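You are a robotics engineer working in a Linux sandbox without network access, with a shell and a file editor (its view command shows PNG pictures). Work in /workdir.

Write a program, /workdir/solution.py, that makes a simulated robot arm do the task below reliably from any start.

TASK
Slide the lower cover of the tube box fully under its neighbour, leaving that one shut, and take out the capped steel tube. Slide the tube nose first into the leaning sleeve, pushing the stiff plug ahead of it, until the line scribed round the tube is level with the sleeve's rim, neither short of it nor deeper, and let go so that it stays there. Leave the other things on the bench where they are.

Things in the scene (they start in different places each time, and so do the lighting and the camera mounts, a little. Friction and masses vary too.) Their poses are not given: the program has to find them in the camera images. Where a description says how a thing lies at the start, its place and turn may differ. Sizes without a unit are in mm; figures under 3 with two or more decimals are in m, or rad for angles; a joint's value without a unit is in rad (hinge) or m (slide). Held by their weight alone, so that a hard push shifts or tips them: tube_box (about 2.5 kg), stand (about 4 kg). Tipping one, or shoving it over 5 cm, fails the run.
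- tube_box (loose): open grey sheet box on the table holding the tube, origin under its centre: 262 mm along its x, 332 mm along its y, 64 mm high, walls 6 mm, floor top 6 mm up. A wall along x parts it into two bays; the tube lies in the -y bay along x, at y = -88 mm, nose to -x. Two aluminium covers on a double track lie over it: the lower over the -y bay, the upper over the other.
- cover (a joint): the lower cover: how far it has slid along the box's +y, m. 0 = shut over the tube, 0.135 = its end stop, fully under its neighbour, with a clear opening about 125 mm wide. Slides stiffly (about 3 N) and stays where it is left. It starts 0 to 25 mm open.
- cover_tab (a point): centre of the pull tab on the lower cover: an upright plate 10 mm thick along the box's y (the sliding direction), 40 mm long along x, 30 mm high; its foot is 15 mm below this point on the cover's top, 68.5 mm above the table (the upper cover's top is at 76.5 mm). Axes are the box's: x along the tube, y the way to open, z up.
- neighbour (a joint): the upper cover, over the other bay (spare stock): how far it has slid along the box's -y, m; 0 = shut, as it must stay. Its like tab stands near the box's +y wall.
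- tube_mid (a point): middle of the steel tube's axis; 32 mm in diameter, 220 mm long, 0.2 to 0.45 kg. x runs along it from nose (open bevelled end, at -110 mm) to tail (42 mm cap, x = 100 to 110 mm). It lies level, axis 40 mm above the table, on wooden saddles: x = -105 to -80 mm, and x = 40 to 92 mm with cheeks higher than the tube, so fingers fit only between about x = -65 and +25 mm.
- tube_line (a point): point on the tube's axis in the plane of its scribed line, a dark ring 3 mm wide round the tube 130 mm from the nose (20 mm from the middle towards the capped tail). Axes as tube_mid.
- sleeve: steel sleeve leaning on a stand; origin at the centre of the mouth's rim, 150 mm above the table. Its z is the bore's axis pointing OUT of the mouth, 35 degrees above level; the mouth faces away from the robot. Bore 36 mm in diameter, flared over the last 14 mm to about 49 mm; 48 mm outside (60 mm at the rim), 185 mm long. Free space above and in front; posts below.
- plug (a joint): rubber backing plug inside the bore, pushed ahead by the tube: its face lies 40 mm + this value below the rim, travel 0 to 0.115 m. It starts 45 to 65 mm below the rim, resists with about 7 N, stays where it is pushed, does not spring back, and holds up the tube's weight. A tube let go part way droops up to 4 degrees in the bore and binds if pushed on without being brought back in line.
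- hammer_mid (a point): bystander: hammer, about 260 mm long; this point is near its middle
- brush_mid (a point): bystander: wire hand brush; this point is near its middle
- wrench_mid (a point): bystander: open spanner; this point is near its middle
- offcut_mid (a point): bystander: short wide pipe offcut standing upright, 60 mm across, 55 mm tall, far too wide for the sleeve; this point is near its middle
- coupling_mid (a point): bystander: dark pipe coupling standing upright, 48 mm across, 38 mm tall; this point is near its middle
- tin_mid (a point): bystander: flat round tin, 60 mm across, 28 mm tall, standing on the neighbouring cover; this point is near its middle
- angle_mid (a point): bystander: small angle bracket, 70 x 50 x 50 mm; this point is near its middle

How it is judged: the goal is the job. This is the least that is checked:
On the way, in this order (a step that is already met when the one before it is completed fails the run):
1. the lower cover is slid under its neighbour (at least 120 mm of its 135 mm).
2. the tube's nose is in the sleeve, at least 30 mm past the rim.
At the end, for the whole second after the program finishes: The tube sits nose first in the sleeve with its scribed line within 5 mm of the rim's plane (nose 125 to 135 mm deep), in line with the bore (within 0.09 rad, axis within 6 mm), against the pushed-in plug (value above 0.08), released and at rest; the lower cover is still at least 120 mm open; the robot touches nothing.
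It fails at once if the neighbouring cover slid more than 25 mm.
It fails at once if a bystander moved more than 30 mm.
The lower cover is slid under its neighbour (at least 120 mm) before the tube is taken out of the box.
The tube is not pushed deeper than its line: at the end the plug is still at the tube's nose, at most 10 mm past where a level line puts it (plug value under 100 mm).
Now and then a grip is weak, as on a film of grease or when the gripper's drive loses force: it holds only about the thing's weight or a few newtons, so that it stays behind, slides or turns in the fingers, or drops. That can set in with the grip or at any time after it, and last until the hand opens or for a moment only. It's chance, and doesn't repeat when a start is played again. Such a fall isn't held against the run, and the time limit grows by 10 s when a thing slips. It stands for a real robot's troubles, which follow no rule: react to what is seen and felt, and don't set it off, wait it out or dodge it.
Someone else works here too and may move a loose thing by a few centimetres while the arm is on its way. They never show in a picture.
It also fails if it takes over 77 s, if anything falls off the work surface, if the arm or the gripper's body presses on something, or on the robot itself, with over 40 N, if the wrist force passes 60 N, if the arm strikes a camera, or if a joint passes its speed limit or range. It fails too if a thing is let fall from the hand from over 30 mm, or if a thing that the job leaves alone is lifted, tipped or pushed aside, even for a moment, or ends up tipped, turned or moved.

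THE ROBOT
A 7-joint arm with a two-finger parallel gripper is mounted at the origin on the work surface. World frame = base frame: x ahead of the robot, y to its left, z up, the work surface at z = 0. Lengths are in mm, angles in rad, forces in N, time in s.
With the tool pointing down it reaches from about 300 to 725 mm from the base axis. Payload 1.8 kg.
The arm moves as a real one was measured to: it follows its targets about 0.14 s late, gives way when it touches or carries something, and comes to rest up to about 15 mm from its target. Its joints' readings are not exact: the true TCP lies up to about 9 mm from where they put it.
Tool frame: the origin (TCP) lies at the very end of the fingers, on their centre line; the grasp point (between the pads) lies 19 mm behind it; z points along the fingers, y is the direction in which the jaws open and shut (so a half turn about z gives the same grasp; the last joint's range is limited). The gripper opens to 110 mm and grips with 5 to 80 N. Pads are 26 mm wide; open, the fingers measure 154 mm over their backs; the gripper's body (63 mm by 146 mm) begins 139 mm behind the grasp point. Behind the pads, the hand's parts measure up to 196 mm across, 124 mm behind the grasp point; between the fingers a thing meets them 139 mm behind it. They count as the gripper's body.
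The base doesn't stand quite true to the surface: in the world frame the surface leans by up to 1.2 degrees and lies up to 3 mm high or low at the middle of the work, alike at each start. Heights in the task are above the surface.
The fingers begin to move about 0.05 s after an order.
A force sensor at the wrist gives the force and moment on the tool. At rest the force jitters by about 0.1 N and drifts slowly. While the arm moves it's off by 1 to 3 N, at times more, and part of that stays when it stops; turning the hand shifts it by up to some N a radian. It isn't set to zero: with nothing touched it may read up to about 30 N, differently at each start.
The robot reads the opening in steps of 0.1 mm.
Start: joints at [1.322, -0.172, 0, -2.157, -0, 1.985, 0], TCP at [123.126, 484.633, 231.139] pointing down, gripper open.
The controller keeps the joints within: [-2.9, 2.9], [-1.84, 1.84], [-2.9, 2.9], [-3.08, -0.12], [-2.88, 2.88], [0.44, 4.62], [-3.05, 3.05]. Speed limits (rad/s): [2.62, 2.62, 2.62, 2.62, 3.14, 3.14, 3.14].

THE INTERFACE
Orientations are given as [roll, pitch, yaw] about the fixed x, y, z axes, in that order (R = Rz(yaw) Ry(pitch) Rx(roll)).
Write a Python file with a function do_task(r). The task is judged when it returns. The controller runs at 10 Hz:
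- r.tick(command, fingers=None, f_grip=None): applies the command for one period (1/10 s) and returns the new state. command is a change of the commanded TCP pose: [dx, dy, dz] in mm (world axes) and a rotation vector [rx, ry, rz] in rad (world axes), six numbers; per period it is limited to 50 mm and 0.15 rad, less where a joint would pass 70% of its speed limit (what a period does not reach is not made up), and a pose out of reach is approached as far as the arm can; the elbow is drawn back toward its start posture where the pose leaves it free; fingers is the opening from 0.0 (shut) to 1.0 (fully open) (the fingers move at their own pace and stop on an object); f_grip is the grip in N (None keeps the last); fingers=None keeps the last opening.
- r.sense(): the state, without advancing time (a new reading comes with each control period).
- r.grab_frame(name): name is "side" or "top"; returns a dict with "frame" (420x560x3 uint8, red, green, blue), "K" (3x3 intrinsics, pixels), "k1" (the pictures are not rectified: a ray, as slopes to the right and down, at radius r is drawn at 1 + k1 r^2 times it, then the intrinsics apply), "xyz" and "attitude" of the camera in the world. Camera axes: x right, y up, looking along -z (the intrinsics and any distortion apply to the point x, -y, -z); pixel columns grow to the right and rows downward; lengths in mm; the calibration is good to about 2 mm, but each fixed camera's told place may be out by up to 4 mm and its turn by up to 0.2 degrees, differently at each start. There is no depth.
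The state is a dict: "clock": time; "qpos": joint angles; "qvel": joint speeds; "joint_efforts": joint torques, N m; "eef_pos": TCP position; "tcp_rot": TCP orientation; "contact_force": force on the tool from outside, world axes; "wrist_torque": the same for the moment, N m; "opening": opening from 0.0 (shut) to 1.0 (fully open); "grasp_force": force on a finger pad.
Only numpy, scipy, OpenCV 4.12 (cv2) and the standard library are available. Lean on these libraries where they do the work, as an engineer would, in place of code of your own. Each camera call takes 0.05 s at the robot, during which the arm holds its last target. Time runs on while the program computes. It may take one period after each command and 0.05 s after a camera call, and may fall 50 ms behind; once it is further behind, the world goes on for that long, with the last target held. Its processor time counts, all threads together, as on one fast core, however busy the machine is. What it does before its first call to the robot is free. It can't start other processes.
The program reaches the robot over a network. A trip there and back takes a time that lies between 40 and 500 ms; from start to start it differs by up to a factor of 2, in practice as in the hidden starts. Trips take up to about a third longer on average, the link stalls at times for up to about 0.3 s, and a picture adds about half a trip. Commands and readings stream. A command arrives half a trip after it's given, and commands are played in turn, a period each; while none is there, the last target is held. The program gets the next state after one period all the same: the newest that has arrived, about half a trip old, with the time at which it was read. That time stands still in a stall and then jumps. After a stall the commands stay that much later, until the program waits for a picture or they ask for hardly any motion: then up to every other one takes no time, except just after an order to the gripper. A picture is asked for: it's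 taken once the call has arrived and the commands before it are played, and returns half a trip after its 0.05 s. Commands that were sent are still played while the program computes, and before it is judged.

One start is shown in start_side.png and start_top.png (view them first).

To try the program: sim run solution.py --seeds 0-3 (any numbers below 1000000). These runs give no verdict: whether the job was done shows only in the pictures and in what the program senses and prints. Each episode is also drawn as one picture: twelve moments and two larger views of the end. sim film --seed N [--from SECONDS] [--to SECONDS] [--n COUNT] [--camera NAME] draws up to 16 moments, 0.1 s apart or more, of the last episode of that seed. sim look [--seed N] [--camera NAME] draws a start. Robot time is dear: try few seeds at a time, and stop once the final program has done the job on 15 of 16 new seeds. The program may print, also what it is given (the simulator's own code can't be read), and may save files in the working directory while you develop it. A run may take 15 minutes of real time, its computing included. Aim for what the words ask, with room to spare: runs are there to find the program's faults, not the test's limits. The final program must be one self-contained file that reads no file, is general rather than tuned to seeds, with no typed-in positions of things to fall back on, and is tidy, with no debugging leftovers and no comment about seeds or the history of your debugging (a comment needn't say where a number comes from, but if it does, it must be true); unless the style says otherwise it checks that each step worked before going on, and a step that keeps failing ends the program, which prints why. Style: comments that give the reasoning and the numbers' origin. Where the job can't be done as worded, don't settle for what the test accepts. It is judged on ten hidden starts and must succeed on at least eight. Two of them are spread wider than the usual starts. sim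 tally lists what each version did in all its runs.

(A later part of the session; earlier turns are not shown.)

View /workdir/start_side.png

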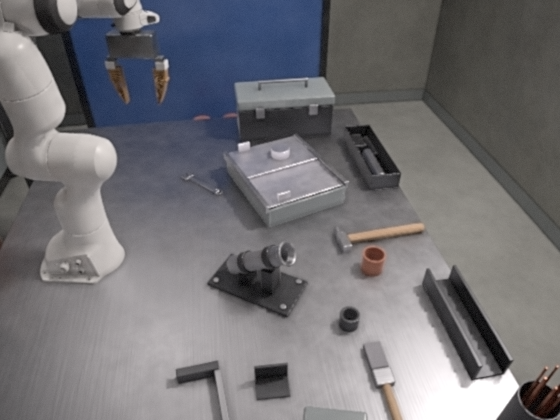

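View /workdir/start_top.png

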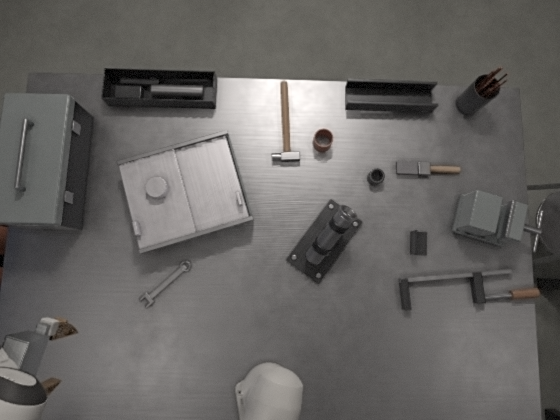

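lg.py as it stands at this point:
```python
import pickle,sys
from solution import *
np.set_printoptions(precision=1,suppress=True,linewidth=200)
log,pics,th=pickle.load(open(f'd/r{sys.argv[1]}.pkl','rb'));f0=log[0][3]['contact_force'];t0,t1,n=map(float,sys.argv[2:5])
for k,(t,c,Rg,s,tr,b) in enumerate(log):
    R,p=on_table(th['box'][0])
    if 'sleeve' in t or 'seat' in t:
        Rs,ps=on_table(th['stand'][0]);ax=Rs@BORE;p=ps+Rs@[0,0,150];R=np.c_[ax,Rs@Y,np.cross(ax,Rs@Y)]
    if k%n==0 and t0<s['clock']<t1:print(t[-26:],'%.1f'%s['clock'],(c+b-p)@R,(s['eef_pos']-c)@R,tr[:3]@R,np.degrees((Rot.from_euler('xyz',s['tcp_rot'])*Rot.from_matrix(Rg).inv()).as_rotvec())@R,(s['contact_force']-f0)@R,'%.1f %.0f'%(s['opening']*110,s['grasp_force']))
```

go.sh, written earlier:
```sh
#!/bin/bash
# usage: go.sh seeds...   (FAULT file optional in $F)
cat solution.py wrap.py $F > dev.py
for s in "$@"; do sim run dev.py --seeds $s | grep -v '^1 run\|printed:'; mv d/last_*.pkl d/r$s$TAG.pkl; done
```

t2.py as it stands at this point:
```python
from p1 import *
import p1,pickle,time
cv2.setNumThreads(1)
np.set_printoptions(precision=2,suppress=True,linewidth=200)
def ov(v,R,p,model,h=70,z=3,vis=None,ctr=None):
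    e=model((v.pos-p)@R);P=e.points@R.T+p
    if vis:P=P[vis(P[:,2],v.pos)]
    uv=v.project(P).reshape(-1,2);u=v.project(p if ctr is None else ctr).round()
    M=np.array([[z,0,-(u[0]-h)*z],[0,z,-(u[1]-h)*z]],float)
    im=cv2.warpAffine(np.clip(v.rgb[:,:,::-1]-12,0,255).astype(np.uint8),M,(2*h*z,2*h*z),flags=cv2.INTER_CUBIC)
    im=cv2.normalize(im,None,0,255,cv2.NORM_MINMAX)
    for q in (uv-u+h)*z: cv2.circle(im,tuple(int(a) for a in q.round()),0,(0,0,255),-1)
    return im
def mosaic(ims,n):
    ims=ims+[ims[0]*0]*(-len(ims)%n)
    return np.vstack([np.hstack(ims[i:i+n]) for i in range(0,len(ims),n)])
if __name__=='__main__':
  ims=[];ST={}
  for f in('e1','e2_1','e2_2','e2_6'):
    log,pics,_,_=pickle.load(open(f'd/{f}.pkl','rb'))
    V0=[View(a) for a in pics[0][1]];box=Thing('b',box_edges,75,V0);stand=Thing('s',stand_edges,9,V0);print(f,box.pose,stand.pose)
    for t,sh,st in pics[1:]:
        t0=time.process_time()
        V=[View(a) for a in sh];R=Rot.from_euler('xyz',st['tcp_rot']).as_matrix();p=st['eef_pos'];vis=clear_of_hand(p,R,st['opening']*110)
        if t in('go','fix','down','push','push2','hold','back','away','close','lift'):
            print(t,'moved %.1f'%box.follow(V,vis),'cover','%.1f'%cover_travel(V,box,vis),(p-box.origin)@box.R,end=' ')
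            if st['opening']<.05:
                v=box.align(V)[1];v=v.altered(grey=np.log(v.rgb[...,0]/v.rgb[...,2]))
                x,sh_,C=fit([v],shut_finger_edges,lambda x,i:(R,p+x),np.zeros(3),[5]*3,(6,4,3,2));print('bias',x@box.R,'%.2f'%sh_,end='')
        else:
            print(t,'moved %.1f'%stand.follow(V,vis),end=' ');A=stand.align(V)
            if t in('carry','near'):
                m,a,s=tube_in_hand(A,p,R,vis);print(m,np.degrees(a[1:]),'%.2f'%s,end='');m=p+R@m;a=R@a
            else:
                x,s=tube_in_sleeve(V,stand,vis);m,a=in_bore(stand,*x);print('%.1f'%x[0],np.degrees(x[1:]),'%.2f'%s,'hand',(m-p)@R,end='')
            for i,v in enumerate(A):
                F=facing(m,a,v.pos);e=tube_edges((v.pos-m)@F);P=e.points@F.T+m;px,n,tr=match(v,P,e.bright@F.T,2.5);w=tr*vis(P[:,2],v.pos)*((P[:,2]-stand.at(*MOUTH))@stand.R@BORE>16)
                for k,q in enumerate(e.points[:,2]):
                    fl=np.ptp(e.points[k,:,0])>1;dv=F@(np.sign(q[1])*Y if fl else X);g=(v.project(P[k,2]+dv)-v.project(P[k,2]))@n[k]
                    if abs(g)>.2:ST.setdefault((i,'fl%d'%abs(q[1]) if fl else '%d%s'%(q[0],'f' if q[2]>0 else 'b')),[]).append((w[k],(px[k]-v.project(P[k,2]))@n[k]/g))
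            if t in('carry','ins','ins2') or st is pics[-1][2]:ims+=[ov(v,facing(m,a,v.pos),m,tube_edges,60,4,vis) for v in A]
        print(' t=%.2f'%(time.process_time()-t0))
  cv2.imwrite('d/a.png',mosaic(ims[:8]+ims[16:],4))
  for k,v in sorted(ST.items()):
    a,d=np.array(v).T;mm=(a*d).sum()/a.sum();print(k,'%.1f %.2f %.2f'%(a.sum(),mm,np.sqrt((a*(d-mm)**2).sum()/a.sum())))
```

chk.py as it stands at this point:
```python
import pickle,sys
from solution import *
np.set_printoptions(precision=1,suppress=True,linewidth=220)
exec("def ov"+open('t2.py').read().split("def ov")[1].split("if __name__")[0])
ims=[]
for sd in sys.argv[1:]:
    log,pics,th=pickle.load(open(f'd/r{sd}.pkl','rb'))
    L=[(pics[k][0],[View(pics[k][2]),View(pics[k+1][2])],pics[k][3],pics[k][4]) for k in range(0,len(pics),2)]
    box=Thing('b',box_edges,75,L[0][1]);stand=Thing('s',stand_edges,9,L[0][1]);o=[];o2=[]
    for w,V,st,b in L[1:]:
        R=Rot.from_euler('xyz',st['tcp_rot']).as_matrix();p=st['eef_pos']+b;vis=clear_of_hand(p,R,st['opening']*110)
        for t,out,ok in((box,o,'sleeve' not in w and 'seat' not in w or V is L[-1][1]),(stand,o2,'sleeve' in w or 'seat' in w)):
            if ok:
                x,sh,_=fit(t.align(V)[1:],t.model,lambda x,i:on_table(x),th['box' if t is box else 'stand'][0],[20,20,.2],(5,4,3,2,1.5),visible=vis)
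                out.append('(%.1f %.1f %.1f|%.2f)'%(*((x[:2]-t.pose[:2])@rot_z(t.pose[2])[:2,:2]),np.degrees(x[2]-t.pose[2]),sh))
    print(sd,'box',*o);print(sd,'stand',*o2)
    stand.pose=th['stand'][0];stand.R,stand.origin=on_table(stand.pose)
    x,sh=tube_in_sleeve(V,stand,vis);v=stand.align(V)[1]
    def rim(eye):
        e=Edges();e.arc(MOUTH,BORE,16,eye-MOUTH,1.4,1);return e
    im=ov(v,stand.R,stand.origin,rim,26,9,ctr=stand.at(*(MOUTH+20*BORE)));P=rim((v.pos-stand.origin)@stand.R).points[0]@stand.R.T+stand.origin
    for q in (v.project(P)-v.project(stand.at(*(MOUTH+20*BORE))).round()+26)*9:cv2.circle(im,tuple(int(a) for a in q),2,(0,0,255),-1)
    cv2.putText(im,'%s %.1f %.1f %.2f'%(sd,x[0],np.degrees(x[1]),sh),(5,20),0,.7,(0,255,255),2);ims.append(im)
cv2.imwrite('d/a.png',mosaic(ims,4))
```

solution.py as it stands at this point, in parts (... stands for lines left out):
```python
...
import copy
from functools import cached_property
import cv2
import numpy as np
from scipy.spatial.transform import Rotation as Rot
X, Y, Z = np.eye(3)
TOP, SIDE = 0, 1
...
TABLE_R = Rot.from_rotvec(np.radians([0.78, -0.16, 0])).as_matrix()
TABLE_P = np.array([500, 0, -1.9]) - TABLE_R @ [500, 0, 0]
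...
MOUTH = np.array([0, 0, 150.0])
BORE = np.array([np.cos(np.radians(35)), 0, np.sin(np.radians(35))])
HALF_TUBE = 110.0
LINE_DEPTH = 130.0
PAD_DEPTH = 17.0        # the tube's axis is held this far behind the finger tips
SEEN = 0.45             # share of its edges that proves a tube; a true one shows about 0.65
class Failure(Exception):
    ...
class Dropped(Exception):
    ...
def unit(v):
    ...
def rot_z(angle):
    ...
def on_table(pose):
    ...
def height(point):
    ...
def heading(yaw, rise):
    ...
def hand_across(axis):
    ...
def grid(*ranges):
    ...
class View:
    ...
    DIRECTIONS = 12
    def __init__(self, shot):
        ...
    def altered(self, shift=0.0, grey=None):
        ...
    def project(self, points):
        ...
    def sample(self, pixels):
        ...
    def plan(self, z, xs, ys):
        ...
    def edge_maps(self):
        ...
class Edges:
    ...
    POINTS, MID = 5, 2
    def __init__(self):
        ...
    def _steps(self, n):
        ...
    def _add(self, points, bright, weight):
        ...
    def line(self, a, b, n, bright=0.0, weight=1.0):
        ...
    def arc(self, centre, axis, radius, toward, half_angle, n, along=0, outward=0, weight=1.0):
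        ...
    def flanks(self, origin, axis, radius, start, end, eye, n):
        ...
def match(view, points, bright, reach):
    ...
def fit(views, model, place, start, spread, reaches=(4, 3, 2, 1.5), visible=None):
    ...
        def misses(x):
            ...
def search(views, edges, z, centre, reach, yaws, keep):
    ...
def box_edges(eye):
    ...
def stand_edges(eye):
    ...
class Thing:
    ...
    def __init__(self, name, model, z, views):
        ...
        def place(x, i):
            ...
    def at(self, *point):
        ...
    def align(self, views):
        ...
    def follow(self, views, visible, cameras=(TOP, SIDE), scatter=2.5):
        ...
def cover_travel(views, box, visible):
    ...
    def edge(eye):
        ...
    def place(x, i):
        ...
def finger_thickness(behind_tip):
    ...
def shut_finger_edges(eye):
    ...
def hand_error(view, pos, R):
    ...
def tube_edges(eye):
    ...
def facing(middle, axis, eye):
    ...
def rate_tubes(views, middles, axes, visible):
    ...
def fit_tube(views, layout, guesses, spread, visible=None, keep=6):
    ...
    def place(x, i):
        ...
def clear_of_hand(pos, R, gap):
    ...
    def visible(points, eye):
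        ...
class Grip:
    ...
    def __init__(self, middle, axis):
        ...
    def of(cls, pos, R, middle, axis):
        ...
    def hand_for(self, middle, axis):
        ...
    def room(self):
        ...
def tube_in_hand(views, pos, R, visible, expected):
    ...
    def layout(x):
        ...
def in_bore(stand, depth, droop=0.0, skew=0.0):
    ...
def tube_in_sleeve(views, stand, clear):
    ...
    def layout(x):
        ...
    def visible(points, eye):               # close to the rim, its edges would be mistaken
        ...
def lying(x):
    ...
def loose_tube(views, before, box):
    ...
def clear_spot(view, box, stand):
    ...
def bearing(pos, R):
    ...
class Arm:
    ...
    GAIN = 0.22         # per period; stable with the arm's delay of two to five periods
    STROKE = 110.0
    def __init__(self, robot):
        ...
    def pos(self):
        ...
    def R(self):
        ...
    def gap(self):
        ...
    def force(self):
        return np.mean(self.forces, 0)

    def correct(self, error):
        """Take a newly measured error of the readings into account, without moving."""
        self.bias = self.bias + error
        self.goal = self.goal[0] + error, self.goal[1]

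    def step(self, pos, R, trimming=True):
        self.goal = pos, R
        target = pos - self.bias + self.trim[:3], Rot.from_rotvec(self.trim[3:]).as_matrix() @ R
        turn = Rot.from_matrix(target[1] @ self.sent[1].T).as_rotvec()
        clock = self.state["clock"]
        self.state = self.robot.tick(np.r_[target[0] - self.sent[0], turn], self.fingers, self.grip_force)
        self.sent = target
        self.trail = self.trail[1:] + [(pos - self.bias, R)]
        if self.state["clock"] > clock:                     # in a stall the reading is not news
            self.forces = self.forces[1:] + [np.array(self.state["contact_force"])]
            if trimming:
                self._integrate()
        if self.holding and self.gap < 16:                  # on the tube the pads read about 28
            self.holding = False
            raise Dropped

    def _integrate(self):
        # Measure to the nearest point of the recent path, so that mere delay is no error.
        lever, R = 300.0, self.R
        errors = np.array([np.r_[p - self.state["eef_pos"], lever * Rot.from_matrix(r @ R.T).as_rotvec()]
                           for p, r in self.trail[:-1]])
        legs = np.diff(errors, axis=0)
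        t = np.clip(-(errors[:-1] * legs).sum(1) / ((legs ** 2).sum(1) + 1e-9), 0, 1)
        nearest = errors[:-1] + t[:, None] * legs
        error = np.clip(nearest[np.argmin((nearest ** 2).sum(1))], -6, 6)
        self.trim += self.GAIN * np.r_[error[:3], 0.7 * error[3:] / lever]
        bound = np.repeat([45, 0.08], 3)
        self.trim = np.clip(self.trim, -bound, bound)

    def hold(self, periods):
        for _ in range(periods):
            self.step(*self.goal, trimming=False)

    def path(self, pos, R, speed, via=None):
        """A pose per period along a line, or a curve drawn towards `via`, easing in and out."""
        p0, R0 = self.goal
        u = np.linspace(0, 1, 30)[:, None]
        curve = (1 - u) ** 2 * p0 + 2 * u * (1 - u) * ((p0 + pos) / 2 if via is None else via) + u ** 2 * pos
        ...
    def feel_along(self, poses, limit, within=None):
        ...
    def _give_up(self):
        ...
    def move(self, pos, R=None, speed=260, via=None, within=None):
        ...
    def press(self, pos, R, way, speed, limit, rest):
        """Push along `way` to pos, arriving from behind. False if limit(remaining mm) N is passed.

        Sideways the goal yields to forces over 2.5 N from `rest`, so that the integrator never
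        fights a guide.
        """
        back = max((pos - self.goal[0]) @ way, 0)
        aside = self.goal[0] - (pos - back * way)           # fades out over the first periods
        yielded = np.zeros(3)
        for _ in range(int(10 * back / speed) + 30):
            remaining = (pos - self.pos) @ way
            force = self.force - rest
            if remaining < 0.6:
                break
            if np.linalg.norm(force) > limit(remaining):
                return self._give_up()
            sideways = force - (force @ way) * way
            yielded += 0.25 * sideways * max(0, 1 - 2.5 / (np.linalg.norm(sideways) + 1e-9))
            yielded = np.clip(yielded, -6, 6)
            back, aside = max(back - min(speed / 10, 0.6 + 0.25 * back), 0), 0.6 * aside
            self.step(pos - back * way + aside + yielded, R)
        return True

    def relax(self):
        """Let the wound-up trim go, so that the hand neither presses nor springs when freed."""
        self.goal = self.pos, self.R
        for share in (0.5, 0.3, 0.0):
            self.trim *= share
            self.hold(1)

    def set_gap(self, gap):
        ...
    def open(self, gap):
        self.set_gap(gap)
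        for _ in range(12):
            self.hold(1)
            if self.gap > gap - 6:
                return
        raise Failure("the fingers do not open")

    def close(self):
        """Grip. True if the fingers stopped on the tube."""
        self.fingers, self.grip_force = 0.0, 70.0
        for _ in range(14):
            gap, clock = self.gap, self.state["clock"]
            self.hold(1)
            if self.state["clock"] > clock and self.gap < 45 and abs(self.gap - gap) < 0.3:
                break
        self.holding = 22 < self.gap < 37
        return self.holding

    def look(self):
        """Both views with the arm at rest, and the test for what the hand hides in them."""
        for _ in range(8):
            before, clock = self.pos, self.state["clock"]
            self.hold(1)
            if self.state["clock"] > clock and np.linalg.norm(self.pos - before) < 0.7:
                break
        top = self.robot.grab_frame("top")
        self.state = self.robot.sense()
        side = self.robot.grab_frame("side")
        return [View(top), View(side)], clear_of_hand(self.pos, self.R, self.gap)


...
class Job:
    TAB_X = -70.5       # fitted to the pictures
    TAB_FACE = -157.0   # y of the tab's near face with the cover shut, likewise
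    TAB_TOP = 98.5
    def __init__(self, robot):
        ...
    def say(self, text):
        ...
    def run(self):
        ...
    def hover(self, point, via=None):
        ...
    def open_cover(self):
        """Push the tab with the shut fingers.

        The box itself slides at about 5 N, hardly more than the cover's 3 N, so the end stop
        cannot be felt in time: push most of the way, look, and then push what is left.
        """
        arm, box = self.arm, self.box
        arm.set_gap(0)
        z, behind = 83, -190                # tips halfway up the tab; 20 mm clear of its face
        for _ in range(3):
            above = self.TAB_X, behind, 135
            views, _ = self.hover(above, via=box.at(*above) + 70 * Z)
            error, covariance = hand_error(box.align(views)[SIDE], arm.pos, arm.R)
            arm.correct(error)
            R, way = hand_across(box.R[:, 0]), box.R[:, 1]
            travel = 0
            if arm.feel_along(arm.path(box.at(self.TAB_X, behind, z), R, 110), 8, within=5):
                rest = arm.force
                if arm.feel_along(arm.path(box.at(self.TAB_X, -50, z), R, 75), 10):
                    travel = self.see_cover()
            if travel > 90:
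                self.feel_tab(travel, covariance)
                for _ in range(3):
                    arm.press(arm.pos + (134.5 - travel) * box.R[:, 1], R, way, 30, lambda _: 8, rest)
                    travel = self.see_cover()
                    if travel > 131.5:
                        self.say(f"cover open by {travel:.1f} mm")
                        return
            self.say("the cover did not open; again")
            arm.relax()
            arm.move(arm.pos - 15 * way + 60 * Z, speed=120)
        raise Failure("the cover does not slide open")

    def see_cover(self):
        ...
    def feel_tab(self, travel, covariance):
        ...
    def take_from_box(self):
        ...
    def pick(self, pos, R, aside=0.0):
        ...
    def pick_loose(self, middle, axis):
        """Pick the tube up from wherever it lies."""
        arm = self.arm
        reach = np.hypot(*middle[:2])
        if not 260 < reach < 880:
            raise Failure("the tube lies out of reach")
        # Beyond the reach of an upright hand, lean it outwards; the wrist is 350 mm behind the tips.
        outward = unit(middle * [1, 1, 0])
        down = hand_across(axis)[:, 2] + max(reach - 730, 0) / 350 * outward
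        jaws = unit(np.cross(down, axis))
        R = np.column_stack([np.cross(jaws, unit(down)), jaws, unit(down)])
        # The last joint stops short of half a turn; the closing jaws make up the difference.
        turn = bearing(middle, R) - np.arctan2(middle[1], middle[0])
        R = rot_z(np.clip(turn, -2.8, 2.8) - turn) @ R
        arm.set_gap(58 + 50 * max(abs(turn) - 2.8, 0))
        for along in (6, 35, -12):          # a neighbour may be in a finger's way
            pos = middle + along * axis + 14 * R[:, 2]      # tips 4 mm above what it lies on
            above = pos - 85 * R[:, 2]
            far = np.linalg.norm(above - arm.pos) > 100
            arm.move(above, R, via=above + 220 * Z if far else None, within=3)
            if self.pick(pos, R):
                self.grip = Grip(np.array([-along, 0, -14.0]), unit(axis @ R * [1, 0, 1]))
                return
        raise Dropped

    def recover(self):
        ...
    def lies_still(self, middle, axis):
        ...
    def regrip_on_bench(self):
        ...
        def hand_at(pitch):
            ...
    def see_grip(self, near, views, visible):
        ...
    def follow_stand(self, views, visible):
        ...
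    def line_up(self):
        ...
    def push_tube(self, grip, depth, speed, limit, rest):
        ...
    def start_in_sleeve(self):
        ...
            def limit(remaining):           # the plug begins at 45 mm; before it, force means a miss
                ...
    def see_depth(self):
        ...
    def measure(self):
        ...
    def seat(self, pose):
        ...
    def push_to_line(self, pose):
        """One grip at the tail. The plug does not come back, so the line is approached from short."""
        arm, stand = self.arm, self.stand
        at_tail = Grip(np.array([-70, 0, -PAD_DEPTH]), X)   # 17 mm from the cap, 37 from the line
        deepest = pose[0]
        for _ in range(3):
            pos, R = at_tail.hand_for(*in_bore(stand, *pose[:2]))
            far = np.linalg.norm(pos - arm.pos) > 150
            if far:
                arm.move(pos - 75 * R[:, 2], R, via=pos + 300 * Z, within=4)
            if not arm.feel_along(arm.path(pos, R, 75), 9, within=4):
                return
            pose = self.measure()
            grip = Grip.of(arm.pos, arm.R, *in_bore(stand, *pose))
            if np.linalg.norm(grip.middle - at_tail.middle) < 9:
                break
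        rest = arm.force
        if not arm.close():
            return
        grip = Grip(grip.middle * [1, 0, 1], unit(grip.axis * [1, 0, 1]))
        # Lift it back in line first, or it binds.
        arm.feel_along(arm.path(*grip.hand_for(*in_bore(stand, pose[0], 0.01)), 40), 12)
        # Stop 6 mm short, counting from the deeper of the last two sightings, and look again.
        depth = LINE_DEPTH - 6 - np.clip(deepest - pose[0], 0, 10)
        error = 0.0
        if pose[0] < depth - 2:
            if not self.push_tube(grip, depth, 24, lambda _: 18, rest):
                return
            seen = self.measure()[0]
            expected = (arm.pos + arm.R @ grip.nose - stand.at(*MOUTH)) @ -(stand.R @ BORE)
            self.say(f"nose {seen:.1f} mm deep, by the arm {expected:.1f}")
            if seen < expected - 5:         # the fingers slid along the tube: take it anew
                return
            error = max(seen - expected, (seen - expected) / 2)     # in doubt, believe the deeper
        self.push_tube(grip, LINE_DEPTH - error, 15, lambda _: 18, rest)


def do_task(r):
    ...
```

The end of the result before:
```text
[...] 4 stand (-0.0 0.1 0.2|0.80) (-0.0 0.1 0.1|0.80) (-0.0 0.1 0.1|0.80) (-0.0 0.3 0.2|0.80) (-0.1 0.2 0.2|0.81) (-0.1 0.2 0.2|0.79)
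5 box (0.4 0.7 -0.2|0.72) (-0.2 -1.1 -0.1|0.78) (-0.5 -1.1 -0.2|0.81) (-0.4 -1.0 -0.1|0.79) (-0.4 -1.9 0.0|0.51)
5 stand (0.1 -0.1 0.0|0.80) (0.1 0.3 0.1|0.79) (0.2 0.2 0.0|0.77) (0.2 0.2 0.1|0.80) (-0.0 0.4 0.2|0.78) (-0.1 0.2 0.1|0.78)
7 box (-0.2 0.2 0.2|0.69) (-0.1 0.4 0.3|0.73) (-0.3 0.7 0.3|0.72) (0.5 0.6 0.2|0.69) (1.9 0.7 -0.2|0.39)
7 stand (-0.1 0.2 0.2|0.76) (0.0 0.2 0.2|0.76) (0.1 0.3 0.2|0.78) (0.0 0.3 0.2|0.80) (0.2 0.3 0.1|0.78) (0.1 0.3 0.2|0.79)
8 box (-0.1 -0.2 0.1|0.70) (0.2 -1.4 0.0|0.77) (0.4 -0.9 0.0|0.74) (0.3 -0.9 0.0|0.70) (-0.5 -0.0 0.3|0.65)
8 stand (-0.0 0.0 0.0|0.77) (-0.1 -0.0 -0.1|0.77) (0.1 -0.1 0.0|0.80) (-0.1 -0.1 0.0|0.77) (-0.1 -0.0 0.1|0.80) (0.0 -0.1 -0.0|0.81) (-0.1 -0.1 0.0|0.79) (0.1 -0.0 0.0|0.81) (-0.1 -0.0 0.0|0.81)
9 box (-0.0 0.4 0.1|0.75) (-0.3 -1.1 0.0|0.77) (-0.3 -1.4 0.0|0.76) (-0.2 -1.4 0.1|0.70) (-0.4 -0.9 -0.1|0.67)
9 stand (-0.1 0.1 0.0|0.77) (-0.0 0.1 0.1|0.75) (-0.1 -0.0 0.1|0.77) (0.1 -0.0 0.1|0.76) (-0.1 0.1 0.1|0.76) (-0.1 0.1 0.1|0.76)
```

```bash
cd /workdir; python3 lg.py 4 33 38 1 | cut -c10-; python3 lg.py 8 31 42 3 | cut -c10-; cat > chk2.py <<'E'
import pickle,sys
from solution import *
np.set_printoptions(precision=1,suppress=True,linewidth=220)
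exec("def ov"+open('t2.py').read().split("def ov")[1].split("if __name__")[0])
ims=[]
for sd in sys.argv[1:]:
    log,pics,th=pickle.load(open(f'd/r{sd}.pkl','rb'))
    L=[(pics[k][0],[View(pics[k][2]),View(pics[k+1][2])],pics[k][3],pics[k][4]) for k in range(0,len(pics),2)]
    stand=Thing('s',stand_edges,9,L[0][1])
    for w,V,st,b in L[1:]:
        R=Rot.from_euler('xyz',st['tcp_rot']).as_matrix();p=st['eef_pos']+b;vis=clear_of_hand(p,R,st['opening']*110)
        if 'line_up' in w:
            stand.follow(V,vis,[1],1.2);g,sh=tube_in_hand(stand.align(V),p,R,vis,Grip(np.array([-6,0,-17.]),X));print(sd,'%.1f'%st['clock'],'hand',g.middle,np.degrees(g.axis[1:]),'%.2f'%sh)
        if 'see_depth' in w:
            stand.follow(V,vis,[1],1.2);x,sh=tube_in_sleeve(V,stand,vis);m,a=in_bore(stand,*x);print(sd,'%.1f'%st['clock'],'%.1f'%x[0],np.degrees(x[1:]),'%.2f'%sh,(m-p)@R)
            if sd==sys.argv[1]:ims+=[ov(v,facing(m,a,v.pos),m,tube_edges,40,6,vis,ctr=m+a*60) for v in stand.align(V)]
cv2.imwrite('d/a.png',mosaic(ims[:8],4))
E
OMP_NUM_THREADS=1 python3 chk2.py 8 0 2 3 4 5 7 9
```

View /workdir/d/a.png

```text
_to_line/close 33.3 [ 91.2   0.  -25.7] [ 0.8 -0.8 -0.4] [ 5.8 -0.2 -0.3] [-0.1 -0.1 -0. ] [-0.4  0.9  0.1] 62.0 0
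_to_line/close 33.4 [ 91.2   0.  -25.7] [ 0.8 -0.8 -0.4] [ 5.8 -0.2 -0.3] [-0.1 -0.1 -0. ] [-0.5  0.9 -0.1] 39.3 0
_to_line/close 33.5 [ 91.2   0.  -25.7] [ 0.8 -0.8 -0.4] [ 5.8 -0.2 -0.3] [-0.1 -0.1 -0. ] [-0.4  0.9  0.1] 28.3 70
_to_line/close 33.6 [ 91.2   0.  -25.7] [ 0.8 -0.8 -0.4] [ 5.8 -0.2 -0.3] [-0.  -0.1 -0. ] [-0.2  0.7 -0. ] 28.3 70
_to_line 33.7 [ 91.5   0.  -24.6] [ 0.5 -0.8 -1.5] [ 5.8 -0.2 -0.3] [-0.   0.4 -0. ] [-0.2  0.5 -0.2] 28.3 70
_to_line 33.8 [ 92.2  -0.  -22.2] [-0.2 -0.8 -3.9] [ 5.6  0.  -0.2] [-0.   1.4 -0. ] [-0.3  0.7 -0.1] 28.3 70
_to_line 33.8 [ 92.9  -0.  -19.8] [-0.9 -0.8 -6.3] [ 5.4  0.2 -0.1] [-0.   2.5 -0. ] [-0.3  0.9 -0.2] 28.3 70
_to_line 33.8 [ 93.2  -0.  -18.7] [-1.2 -0.8 -7.4] [5.3 0.4 0. ] [-0.  3. -0.] [-0.3  0.9 -0.2] 28.3 70
e/push_tube/press 34.1 [ 90.8  -0.  -19.3] [ 1.4 -0.7 -6.9] [5.3 0.4 0. ] [ 0.   2.9 -0. ] [-1.9  0.2  0.7] 28.3 70
e/push_tube/press 34.2 [ 88.4  -0.  -19.6] [ 3.9 -0.6 -6.9] [5.1 0.5 0.2] [0.1 2.7 0.1] [-2.9  0.5  2.9] 28.3 70
e/push_tube/press 34.3 [ 86.   -0.  -19.8] [ 6.5 -0.3 -6.9] [4.9 0.7 0.6] [0.1 2.2 0.3] [-2.7  0.1  4. ] 28.3 70
e/push_tube/press 34.4 [ 83.6   0.  -19.9] [ 9.  -0.1 -6.5] [4.8 0.7 1.6] [0.1 1.7 0.4] [-1.9  0.2  2.5] 28.3 70
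e/push_tube/press 34.5 [ 81.2   0.  -20. ] [11.5  0.1 -6.3] [4.9 0.7 3. ] [0.2 1.4 0.5] [-0.7  0.3  2.8] 28.3 70
e/push_tube/press 34.6 [ 78.8   0.  -20. ] [13.9  0.1 -6.1] [4.5 0.7 4.6] [0.2 1.1 0.5] [0.6 0.4 2.7] 28.3 70
e/push_tube/press 34.7 [ 76.4  -0.  -20. ] [16.4  0.3 -5.8] [4.1 0.7 6.1] [0.2 0.9 0.5] [0.7 0.6 1.8] 28.3 70
e/push_tube/press 34.8 [ 74.   0. -20.] [18.8  0.6 -5.4] [3.2 0.7 7.4] [0.2 0.5 0.6] [1.3 0.7 0.6] 28.3 70
e/push_tube/press 34.9 [ 71.6   0.  -20.1] [21.3  0.8 -4.9] [2.  0.8 8.5] [0.2 0.1 0.6] [ 2.8  0.5 -0.1] 28.3 70
e/push_tube/press 35.0 [ 69.2   0.  -20.1] [23.9  0.8 -4.1] [0.5 1.  9.2] [ 0.2 -0.4  0.6] [ 3.8  0.8 -0.1] 28.3 70
e/push_tube/press 35.1 [ 66.8  -0.  -20.1] [26.3  0.7 -2.6] [-1.3  1.3  9.6] [ 0.2 -0.8  0.6] [ 3.8  0.7 -0.1] 28.3 70
e/push_tube/press 35.2 [ 64.4   0.  -20.1] [28.   0.5 -0.8] [-3.6  1.8  9.5] [ 0.2 -1.2  0.5] [ 4.6  0.4 -0.4] 28.3 70
e/push_tube/press 35.3 [ 62.   -0.  -20.1] [28.5  0.4  0.7] [-5.8  2.3  9.5] [ 0.1 -1.4  0.4] [ 4.6 -0.1 -1.4] 28.3 70
e/push_tube/press 35.4 [ 60.1   0.  -20.1] [27.5  0.3  1.6] [-8.   2.7  9.4] [ 0.1 -1.5  0.4] [ 5.2 -0.2 -0.8] 28.3 70
e/push_tube/press 35.5 [ 58.6  -0.  -20.1] [25.2  0.2  1.9] [-10.3   3.2   9.3] [ 0.  -1.5  0.3] [ 5.2 -0.2 -1.2] 28.3 70
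e/push_tube/press 35.6 [ 57.5  -0.  -20.2] [21.9  0.2  1.9] [-12.5   3.5   9.2] [-0.  -1.4  0.3] [ 5.5  0.2 -0.8] 28.3 70
e/push_tube/press 35.7 [ 56.7  -0.1 -20.2] [18.1  0.2  1.5] [-14.6   3.8   9.1] [-0.1 -1.2  0.3] [ 4.9 -0.1 -1.7] 28.3 70
e/push_tube/press 35.8 [ 56.7  -0.1 -20.3] [13.5  0.3  1.3] [-16.6   3.8   8.9] [-0.1 -0.9  0.2] [ 5.1 -0.3 -1.4] 28.3 70
e/push_tube/press 35.9 [ 56.7  -0.1 -20.4] [9.3 0.2 1. ] [-18.4   3.8   8.7] [-0.1 -0.7  0.2] [ 5.3 -0.9 -2.6] 28.3 70
e/push_tube/press 36.0 [ 56.7  -0.2 -20.7] [5.6 0.2 0.9] [-19.7   3.7   8.5] [-0.2 -0.4  0.2] [ 5.3 -0.1 -2.1] 28.3 70
e/push_tube/press 36.1 [ 56.7  -0.3 -21. ] [2.4 0.2 0.8] [-20.6   3.7   8.5] [-0.2 -0.2  0.1] [ 4.3 -0.2 -1.5] 28.3 70
e/push_tube/press 36.2 [ 56.7  -0.5 -21.3] [-0.2  0.2  0.7] [-20.9   3.8   8.5] [-0.2  0.   0.1] [ 4.3  0.7 -1.9] 28.3 70
re/see_depth/look 36.3 [ 56.7  -0.5 -21.3] [-2.3  0.1  0.2] [-20.8   3.8   8.5] [-0.2  0.2  0.1] [ 4.1  0.2 -1.9] 28.3 70
re/see_depth/look 36.4 [ 56.7  -0.5 -21.3] [-4.  -0.  -0.2] [-20.8   3.8   8.5] [-0.2  0.3  0.1] [ 4.2 -0.3 -1.8] 28.3 70
re/see_depth/look 36.5 [ 56.7  -0.5 -21.3] [-5.   0.  -0.4] [-20.8   3.8   8.5] [-0.2  0.3  0.1] [ 4.2 -0.3 -0.9] 28.3 70
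re/see_depth/look 36.6 [ 56.7  -0.5 -21.3] [-5.2  0.  -0.2] [-20.8   3.8   8.5] [-0.2  0.3  0.1] [ 4.3 -0.2 -1.7] 28.3 70
e/push_tube/press 37.3 [ 55.2  -0.3 -21. ] [-4.  -0.1 -0.6] [-20.8   3.8   8.5] [-0.1  0.4  0.1] [ 4.2 -0.2 -1.5] 28.3 70
e/push_tube/press 37.5 [ 53.7  -0.3 -20.8] [-2.5 -0.1 -0.8] [-19.6   3.8   8.5] [-0.1  0.3  0.1] [ 4.3 -0.1 -1.6] 28.3 70
e/push_tube/press 37.6 [ 52.3  -0.3 -20.8] [-1.3 -0.1 -0.7] [-18.7   3.8   8.7] [-0.1  0.4  0.1] [ 4.2 -0.3 -2. ] 28.3 70
x 37.7 [ 51.   -0.4 -21.6] [-0.6  0.1  0.1] [-9.1  1.9  4.4] [ 0.  0. -0.] [ 4.5 -0.1 -1.7] 28.3 70
x 37.8 [ 51.   -0.4 -21.6] [-1.5  0.2  0.1] [-2.7  0.6  1.3] [ 0.1  0.  -0. ] [ 4.1 -0.8 -1.4] 28.3 70
x 37.9 [ 51.   -0.4 -21.6] [-1.7  0.2  0.1] [0. 0. 0.] [ 0.1  0.  -0. ] [ 3.7 -0.7 -2.1] 28.3 70
e/push_tube/press 31.3 [ 33.    1.7 -17.7] [-0.9 -0.4  3. ] [-17.4   0.4  11.2] [-0.1 -0.2  0.2] [ 3.2  1.6 -5. ] 28.3 70
sleeve/relax 32.4 [ 30.2   1.5 -15.2] [-0. -0. -0.] [-8.6  0.2  5.4] [ 0. -0. -0.] [ 3.6  1.8 -4.7] 28.3 70
sleeve 32.7 [ 30.2   1.5 -15.2] [ 0.2 -0.   0. ] [0. 0. 0.] [ 0. -0.  0.] [ 1.6  1.6 -4.7] 28.3 70
_to_line 33.0 [ 31.6   0.2 -18.5] [-1.3  0.   0.2] [0. 0. 0.] [-0.  -0.1  0. ] [-1.2  1.  -0.1] 61.8 0
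_to_line 33.3 [ 48.4   0.2 -20.5] [-18.5   0.2   2.1] [-0. -0. -0.] [ 0.  -0.7  0.1] [-1.8  1.  -0.5] 62.0 0
_to_line 33.6 [ 72.7   0.1 -23.5] [-24.9   1.7   7.6] [ 0.3 -0.4 -0.7] [ 0.2 -1.   0.2] [-0.7  1.7  1.3] 62.0 0
_to_line 33.9 [ 89.5   0.  -25.5] [-17.    2.6   6.6] [-0.1 -1.7 -4.2] [ 0.3 -1.1  0.4] [-0.3  1.3 -0.1] 62.0 0
_to_line 34.2 [ 90.9  -0.  -25.7] [-5.8  1.8 -0.9] [-0.5 -3.3 -5.8] [ 0.2 -0.5  0.4] [-0.4  0.6  0.4] 62.0 0
_to_line 34.5 [ 90.9  -0.  -25.7] [-6.2 -0.5 -3.7] [ 0.5 -4.  -3.8] [ 0.  -0.3  0.3] [-1.   1.1  0.2] 62.0 0
_to_line 34.8 [ 90.9  -0.  -25.7] [-4.1 -0.7 -2.9] [ 4.3 -3.5 -1.6] [ 0.  -0.1  0.2] [-1.1  1.3  0.2] 62.0 0
re/see_depth/look 35.1 [ 90.9  -0.  -25.7] [-0.2 -0.2 -1.5] [ 5.7 -3.2 -0.5] [ 0.1 -0.1  0.3] [-1.   1.1  0.1] 62.0 0
_to_line/close 36.0 [ 90.9  -0.  -25.7] [ 0.7 -0.1 -1.1] [ 5.7 -3.2 -0.5] [ 0.1 -0.1  0.2] [-1.1  1.3  0.1] 62.0 0
_to_line/close 36.3 [ 90.9  -0.  -25.7] [ 0.7 -0.  -1.1] [ 5.7 -3.2 -0.5] [ 0.1 -0.1  0.2] [-1.2  1.1  0.4] 28.3 70
_to_line 36.6 [ 92.3   0.  -20.5] [-0.5 -0.  -6.3] [ 5.4 -3.2 -0. ] [0.  2.3 0.2] [-2.3  1.4  0.2] 28.3 70
e/push_tube/press 36.9 [ 90.7   0.  -18.2] [ 1.7 -0.1 -8.6] [ 4.9 -3.2  1.3] [-0.1  2.1  0.2] [-2.7  1.3  2.2] 28.3 70
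e/push_tube/press 37.2 [ 83.5  -0.  -18.8] [ 9.  -0.2 -6.7] [ 4.5 -3.1  4.3] [-0.1  1.2  0.2] [0.4 1.1 0.4] 28.3 70
e/push_tube/press 37.5 [ 76.3   0.  -19. ] [16.3 -0.5 -3.6] [ 3.9 -3.   8.5] [-0.2  0.4  0.2] [ 1.6  1.3 -0.9] 28.3 70
e/push_tube/press 37.8 [ 69.1   0.  -19. ] [22.1 -0.8  0.9] [-0.4 -2.5 10. ] [-0.2 -0.6  0.1] [ 2.3  1.4 -1.5] 27.5 36
e/push_tube/press 38.1 [ 61.9   0.1 -19.6] [18.2 -1.3  1.7] [-5.6 -1.8  9.4] [-0.2 -0.7  0.1] [ 3.5  2.  -1.3] 25.8 70
e/push_tube/press 38.4 [ 57.6   0.2 -20.3] [12.1 -1.9  1.9] [-9.  -1.   8.7] [-0.3 -0.5 -0.1] [ 4.1  0.8 -1.7] 25.8 70
e/push_tube/press 38.7 [ 56.8   0.2 -21. ] [ 7.3 -2.1  2. ] [-11.1   0.2   8.3] [-0.3 -0.3 -0.2] [ 3.5  0.6 -1.7] 25.8 70
e/push_tube/press 39.0 [ 56.8   0.2 -21.5] [ 6.1 -2.2  2.3] [-14.3   1.7   7.6] [-0.3 -0.3 -0.3] [ 3.8  0.9 -0.7] 25.8 70
e/push_tube/press 39.3 [ 56.8   0.2 -21.5] [ 4.5 -1.6  2.2] [-18.    3.    6.6] [-0.2 -0.4 -0.4] [ 4.3  0.1 -0.1] 25.8 70
e/push_tube/press 39.6 [ 56.8   0.2 -21.5] [ 2.6 -1.2  2.2] [-20.6   4.    5.2] [-0.2 -0.4 -0.4] [ 4.5 -0.1  0.6] 25.8 70
e/push_tube/press 39.8 [ 56.8   0.2 -21.5] [ 1.6 -0.8  2. ] [-21.9   4.7   3.8] [-0.1 -0.4 -0.3] [ 4.3 -0.4  1.5] 25.8 70
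e/push_tube/press 40.2 [ 56.8   0.2 -21.5] [ 1.4 -0.6  2. ] [-22.9   5.2   2.5] [-0.1 -0.4 -0.2] [ 4.6 -0.2  1.7] 25.8 70
e/push_tube/press 40.5 [ 56.8   0.2 -21.5] [ 1.  -0.2  1.9] [-23.7   5.4   1.2] [-0.  -0.3 -0.1] [ 4.6 -0.6  2.1] 25.8 70
e/push_tube/press 40.8 [ 56.8   0.2 -21.5] [ 0.9 -0.2  1.9] [-24.3   5.6  -0.1] [-0.  -0.3 -0.1] [ 4.5 -0.4  2.4] 25.8 70
e/push_tube/press 41.1 [ 56.8   0.2 -21.5] [ 0.9 -0.1  1.8] [-25.    5.7  -1.3] [ 0.  -0.3 -0.1] [ 4.7 -0.5  2.7] 25.8 70
re/see_depth/look 41.4 [ 56.8   0.2 -21.5] [0.8 0.  1.8] [-25.5   5.7  -2.5] [ 0.  -0.3 -0. ] [ 4.7 -0.5  2.6] 25.8 70
8 22.4 hand [ -8.    1.3 -13.7] [-0.   0.2] 0.70
8 25.4 hand [ -8.2   0.9 -13.8] [0.2 0. ] 0.72
8 31.8 87.8 [0.2 0.5] 0.75 [ -8.    1.  -14.9]
8 35.4 87.5 [4.2 0.3] 0.73 [-70.5  -0.6 -17.2]
8 41.7 117.4 [2.1 0.3] 0.76 [-64.9  -0.1 -18.1]
8 44.4 117.1 [1.9 0.4] 0.80 [-62.    1.1  50.6]
8 47.7 117.0 [1.7 0.5] 0.78 [-69.4  -2.4 -17.9]
8 51.6 124.8 [2.  0.5] 0.75 [-69.4  -0.3 -19.4]
8 54.6 130.4 [1.9 0.4] 0.77 [-67.4   1.   49.9]
0 20.6 hand [ -4.4   2.4 -14.8] [0.2 0.1] 0.82
0 23.6 hand [ -4.5   2.6 -15.4] [0.  0.5] 0.79
0 29.8 83.6 [0.1 0.4] 0.81 [ -3.6   2.6 -17.2]
0 33.6 83.3 [4.5 0.2] 0.76 [-71.4  -0.  -17.5]
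0 38.1 123.1 [ 1.5 -0.1] 0.81 [-70.6  -0.5 -20. ]
0 41.4 130.2 [2.5 0.5] 0.80 [-69.6  -4.2  51.2]
2 20.0 hand [ -9.    0.5 -18.6] [ 0.  -0.2] 0.81
2 23.6 hand [ -8.9   0.5 -19.3] [-0.   0.2] 0.80
2 29.2 88.1 [-0.6  0.6] 0.78 [ -8.6   0.1 -19.1]
2 32.8 87.8 [3.4 0.2] 0.70 [-69.9   2.5 -22.4]
2 36.5 123.4 [0.  0.6] 0.68 [-69.1   0.2 -22.7]
2 40.2 129.4 [1.6 0.2] 0.72 [-71.4  -2.1  48. ]
3 20.6 hand [-12.3  -0.6 -13.5] [-0.3  0.5] 0.73
3 23.5 hand [-12.1  -0.6 -14. ] [-0.6  0.6] 0.75
3 28.6 88.5 [-1.1  0. ] 0.75 [-11.9  -0.8 -14.6]
3 32.1 88.5 [4.6 0.1] 0.69 [-70.9  -0.2 -17.2]
3 36.0 122.3 [-1.   0.8] 0.67 [-68.8  -0.5 -18.6]
3 39.5 129.2 [1.8 0.5] 0.68 [-65.6  -1.   52.5]
4 21.9 hand [ -9.5   4.2 -15.5] [ 0.1 -0.2] 0.64
4 23.8 hand [ -9.6   3.4 -14.8] [ 0.2 -0.6] 0.69
4 29.6 87.5 [0.8 0. ] 0.79 [ -9.2   3.7 -16.1]
4 32.9 86.6 [ 3.5 -0. ] 0.67 [-70.   -0.7 -17.5]
4 37.0 129.1 [2.7 0.8] 0.65 [-70.6  -1.1 -18.2]
4 40.2 130.6 [2.  0.4] 0.71 [-69.5   1.4  49.6]
5 21.1 hand [-15.3  -0.3 -15.2] [-0.2  0. ] 0.69
5 22.9 hand [-15.8  -0.6 -15.4] [-0.3  0.5] 0.76
5 29.5 93.4 [0.5 0.2] 0.76 [-15.4  -1.  -16.9]
5 32.8 92.4 [ 3.6 -0.3] 0.69 [-69.5  -0.3 -17.4]
5 36.8 126.7 [ 2.4 -0. ] 0.70 [-70.6  -0.5 -17.2]
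5 40.5 131.2 [ 2.8 -0.2] 0.72 [-73.1  -1.2  53.6]
7 22.7 hand [ -9.5  -2.8 -13.9] [0.3 0. ] 0.68
7 24.6 hand [-10.2  -3.  -14.1] [0.3 0.2] 0.70
7 30.8 87.0 [0.2 0.2] 0.80 [ -8.1  -3.  -15.7]
7 34.3 86.4 [4.1 0.4] 0.69 [-70.1  -0.3 -16.2]
7 38.6 123.3 [0.7 0.1] 0.74 [-69.6   0.2 -17.7]
7 42.1 129.8 [2.6 0.1] 0.76 [-65.2  -3.2  52.4]
9 21.4 hand [ -8.   -0.7 -13.3] [0.2 0.3] 0.81
9 24.2 hand [ -8.   -0.5 -14. ] [-0.1  0.4] 0.81
9 30.2 86.4 [0.1 0.8] 0.74 [ -7.5  -1.  -15.2]
9 33.8 85.2 [ 4.  -0.2] 0.79 [-69.6   0.2 -17.9]
9 38.1 124.9 [1.1 0.3] 0.80 [-69.6  -0.1 -18.9]
9 41.5 130.3 [2.4 0.1] 0.78 [-67.9  -2.5  51.7]
```

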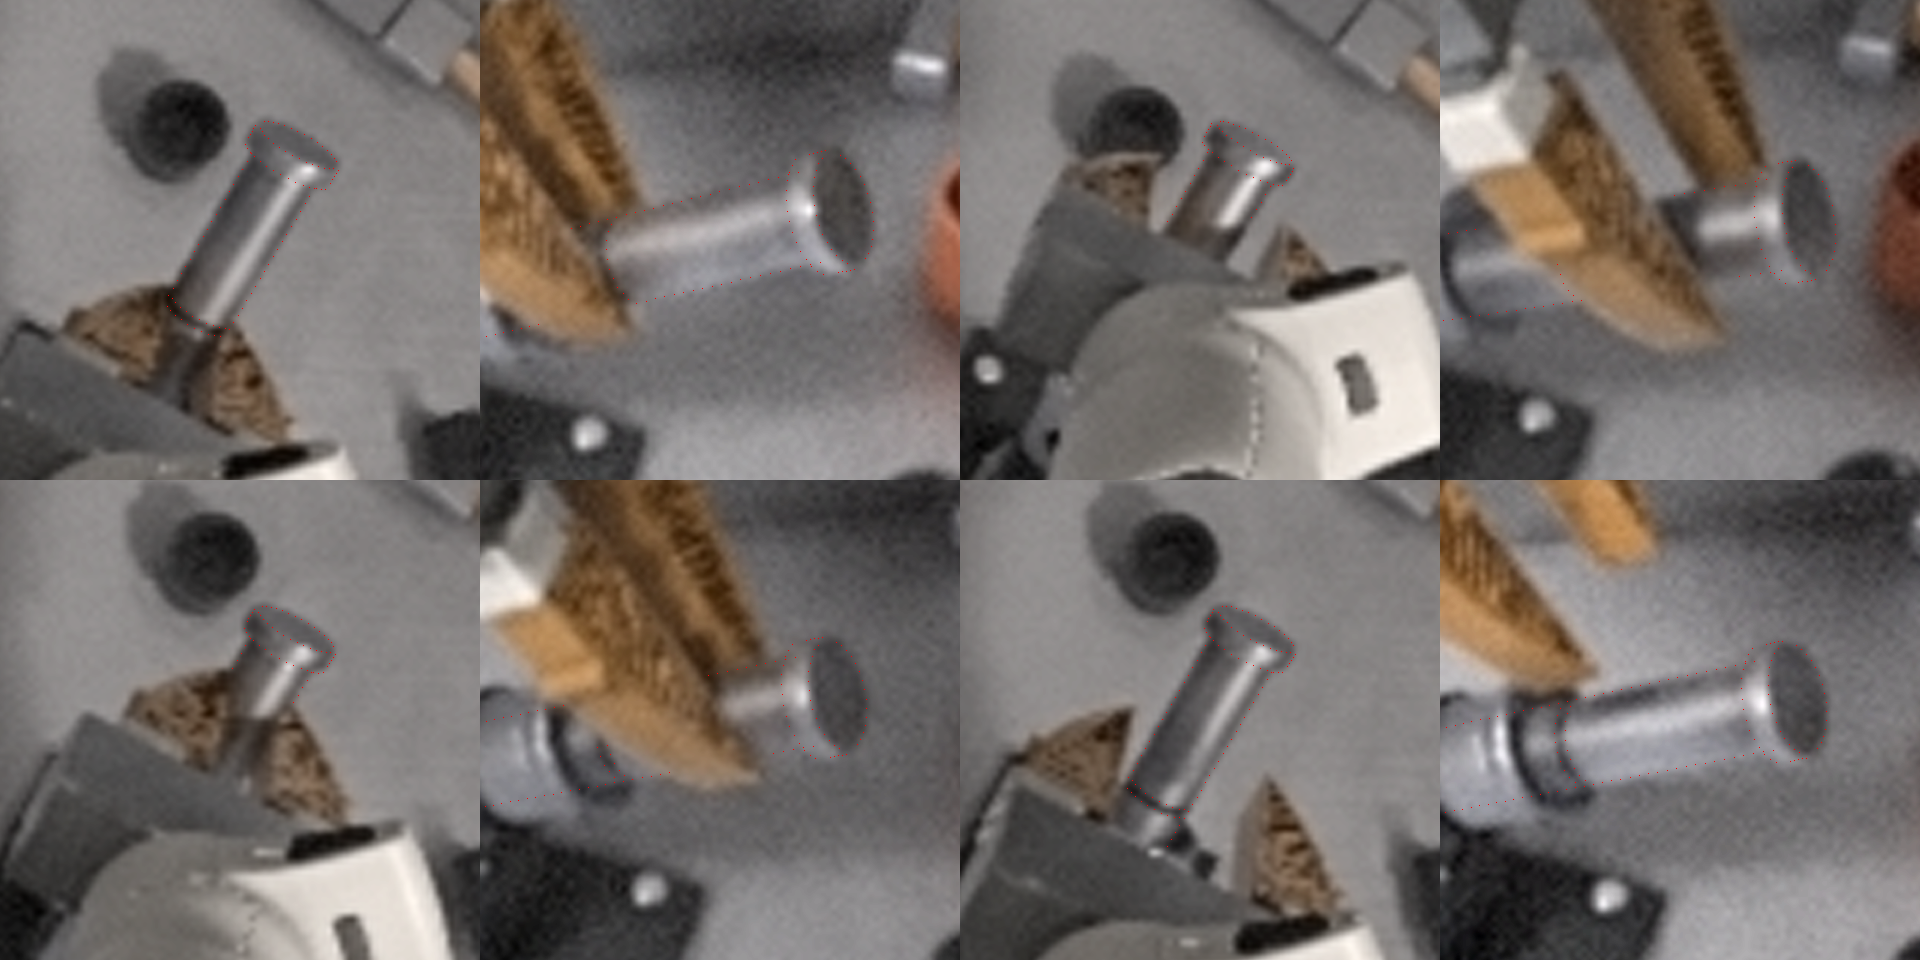

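```bash
cd /workdir; python3 - <<'E'
exec(open('ed.py').read())
rep("def step(self, pos, R, trimming=True):","def step(self, pos, R, trimming=True, untrimmed=0 * X):\n        \"\"\"One period towards a pose. True if it brought a new reading, as a stall does not.\"\"\"")
rep('''        if self.state["clock"] > clock:                     # in a stall the reading is not news
''','''        news = self.state["clock"] > clock
        if news:
''')
rep("                self._integrate()","                self._integrate(untrimmed)")
rep("""            raise Dropped

    def _integrate(self):""","""            raise Dropped
        return news

    def _integrate(self, untrimmed):""")
rep("""        error = np.clip(nearest[np.argmin((nearest ** 2).sum(1))], -6, 6)
""","""        error = nearest[np.argmin((nearest ** 2).sum(1))]
        error[:3] -= (error[:3] @ untrimmed) * untrimmed
        error = np.clip(error, -6, 6)
""")
i=s.index('        """Push along `way` to pos');j=s.index("    def relax")
s=s[:i]+'''        """Push along `way` until the hand is at pos, or the force passes limit(remaining mm).

        The goal runs ahead as far as the load needs, ever more slowly as the hand comes near,
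        so nothing is wound up that could overshoot. Sideways it yields to forces over 2.5 N
        from `rest`, so that the integrator never fights a guide.
        """
        ahead = (self.goal[0] - pos) @ way
        aside = self.goal[0] - pos - ahead * way            # fades out over the first periods
        yielded, news = np.zeros(3), True
        for _ in range(90):
            remaining = (pos - self.pos) @ way
            force = self.force - rest
            if remaining < 0.9 or ahead > 45:
                return True
            if np.linalg.norm(force) > limit(remaining):
                break
            if news:
                sideways = force - (force @ way) * way
                yielded += 0.25 * sideways * max(0, 1 - 2.5 / (np.linalg.norm(sideways) + 1e-9))
                yielded = np.clip(yielded, -6, 6)
                ahead += min(speed / 10, 0.25 + 0.13 * remaining)
                aside = 0.6 * aside
            news = self.step(pos + ahead * way + aside + yielded, R, untrimmed=way)
        return self._give_up()

'''+s[j:]
rep("""    def hold(self, periods):
        for _ in range(periods):
            self.step(*self.goal, trimming=False)
""","""    def hold(self):
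        return self.step(*self.goal, trimming=False)
""")
rep("""            gap, clock = self.gap, self.state["clock"]
            self.hold(1)
            if self.state["clock"] > clock and self.gap""","""            gap = self.gap
            if self.hold() and self.gap""")
rep("""            before, clock = self.pos, self.state["clock"]
            self.hold(1)
            if self.state["clock"] > clock and np""","""            before = self.pos
            if self.hold() and np""")
s=s.replace("self.hold(1)","self.hold()")
rep("pose[0], 0.01)), 40), 12)","pose[0], 0.01)), 40), 12, within=3.5)")
rep("(134.5 - travel)","(134 - travel)")
save()
E
cat > fA.py <<'E'
def FAULT(s,w,a,fi,fg):   # let go for a moment, N periods into the carry
    if 'line_up' in w:
        s.n=getattr(s,'n',0)+1
        if NN<=s.n<NN+3: return .36,fg
    return fi,fg
E
(cat fA.py; echo NN=12) > fA1.py; (cat fA.py; echo NN=33) > fA2.py; (cat fA.py; echo NN=3) > fA3.py
F=fA1.py TAG=a ./go.sh 20 21;F=fA2.py TAG=a ./go.sh 22 23; F=fA3.py TAG=a ./go.sh 24
```

```text
seed 20: stopped at 87.00 s: out of time (87.0 s, 12.39 s of it while the program computed)
  peaks (forces smoothed over 0.04 s; joint_speed as a share of its limit): {'wrist_N': 15.91, 'joint_speed': 0.39}; upsets: ['stand was moved 26 mm at 3.6 s']
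     10.8 s  cover open by 134.4 mm
     18.8 s  tube lifted
     20.5 s  the tube is not in the hand
     28.0 s  tube found at [ 547. -311.    9.]
     39.6 s  the tube is not in the hand
     56.0 s  tube found at [ 551. -287.    7.]
     67.6 s  tube lifted
     72.1 s  the tube has slipped in the fingers; laying it down
    bias [-2.6 -2.8  0.5]
seed 21: stopped at 77.00 s: out of time (77.0 s, 6.28 s of it while the program computed)
  peaks (forces smoothed over 0.04 s; joint_speed as a share of its limit): {'wrist_N': 17.52, 'joint_speed': 0.53}
     10.6 s  cover open by 133.6 mm
     17.2 s  tube lifted
     19.0 s  the tube is not in the hand
     26.1 s  tube found at [ 559. -295.   24.]
     33.1 s  no grip on the tube; again
     35.8 s  no grip on the tube; again
     40.2 s  no grip on the tube; again
     41.3 s  the tube is not in the hand
     48.6 s  tube found at [568. 171.  54.]
     53.3 s  no grip on the tube; again
     56.4 s  no grip on the tube; again
     59.8 s  no grip on the tube; again
     60.7 s  the tube is not in the hand
     67.3 s  tube found at [ 558. -295.   25.]
     74.3 s  no grip on the tube; again
    bias [-0.5  1.8  0.2]
seed 22: stopped at 77.00 s: out of time (77.0 s, 5.82 s of it while the program computed)
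  peaks (forces smoothed over 0.04 s; joint_speed as a share of its limit): {'wrist_N': 20.72, 'joint_speed': 0.53}
      9.5 s  cover open by 133.3 mm
     16.7 s  tube lifted
     20.5 s  the tube is not in the hand
     27.6 s  tube found at [492. 155.  53.]
     32.0 s  no grip on the tube; again
     35.8 s  no grip on the tube; again
     39.2 s  no grip on the tube; again
     40.1 s  the tube is not in the hand
     46.0 s  tube found at [508. 159.  53.]
     51.5 s  no grip on the tube; again
     55.4 s  no grip on the tube; again
     59.2 s  no grip on the tube; again
     60.1 s  the tube is not in the hand
     66.2 s  tube found at [ 600. -150.    5.]
     73.6 s  no grip on the tube; again
    bias [-2.2  1.8  0.5]
seed 23: ran (67.92 s, 4.09 s of it while the program computed)
  peaks (forces smoothed over 0.04 s; joint_speed as a share of its limit): {'wrist_N': 11.39, 'joint_speed': 0.62}; upsets: ['stand was moved 27 mm at 21.4 s']
     11.9 s  cover open by 133.3 mm
     18.7 s  tube lifted
     22.5 s  the tube is not in the hand
     29.7 s  tube found at [ 566. -417.   24.]
     40.1 s  tube lifted
     52.7 s  nose 76.6 mm deep
     63.2 s  nose 126.2 mm deep, by the arm 126.8
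     66.2 s  let go with the nose 130.7 mm deep
    bias [-0.3 -4.1 -2. ]
seed 24: ran (59.06 s, 4.95 s of it while the program computed)
  peaks (forces smoothed over 0.04 s; joint_speed as a share of its limit): {'wrist_N': 10.39, 'joint_speed': 0.26}; upsets: ['stand was moved 35 mm at 34.6 s']
      9.6 s  cover open by 133.9 mm
     16.6 s  tube lifted
     17.3 s  the tube is not in the hand
     24.2 s  tube found at [513.  93.  43.]
     32.3 s  tube lifted
     36.2 s  the stand has moved by 35 mm
     44.8 s  nose 77.4 mm deep
     54.6 s  nose 128.0 mm deep, by the arm 129.7
     57.4 s  let go with the nose 129.3 mm deep
    bias [-0.8  0.3 -2.5]
```

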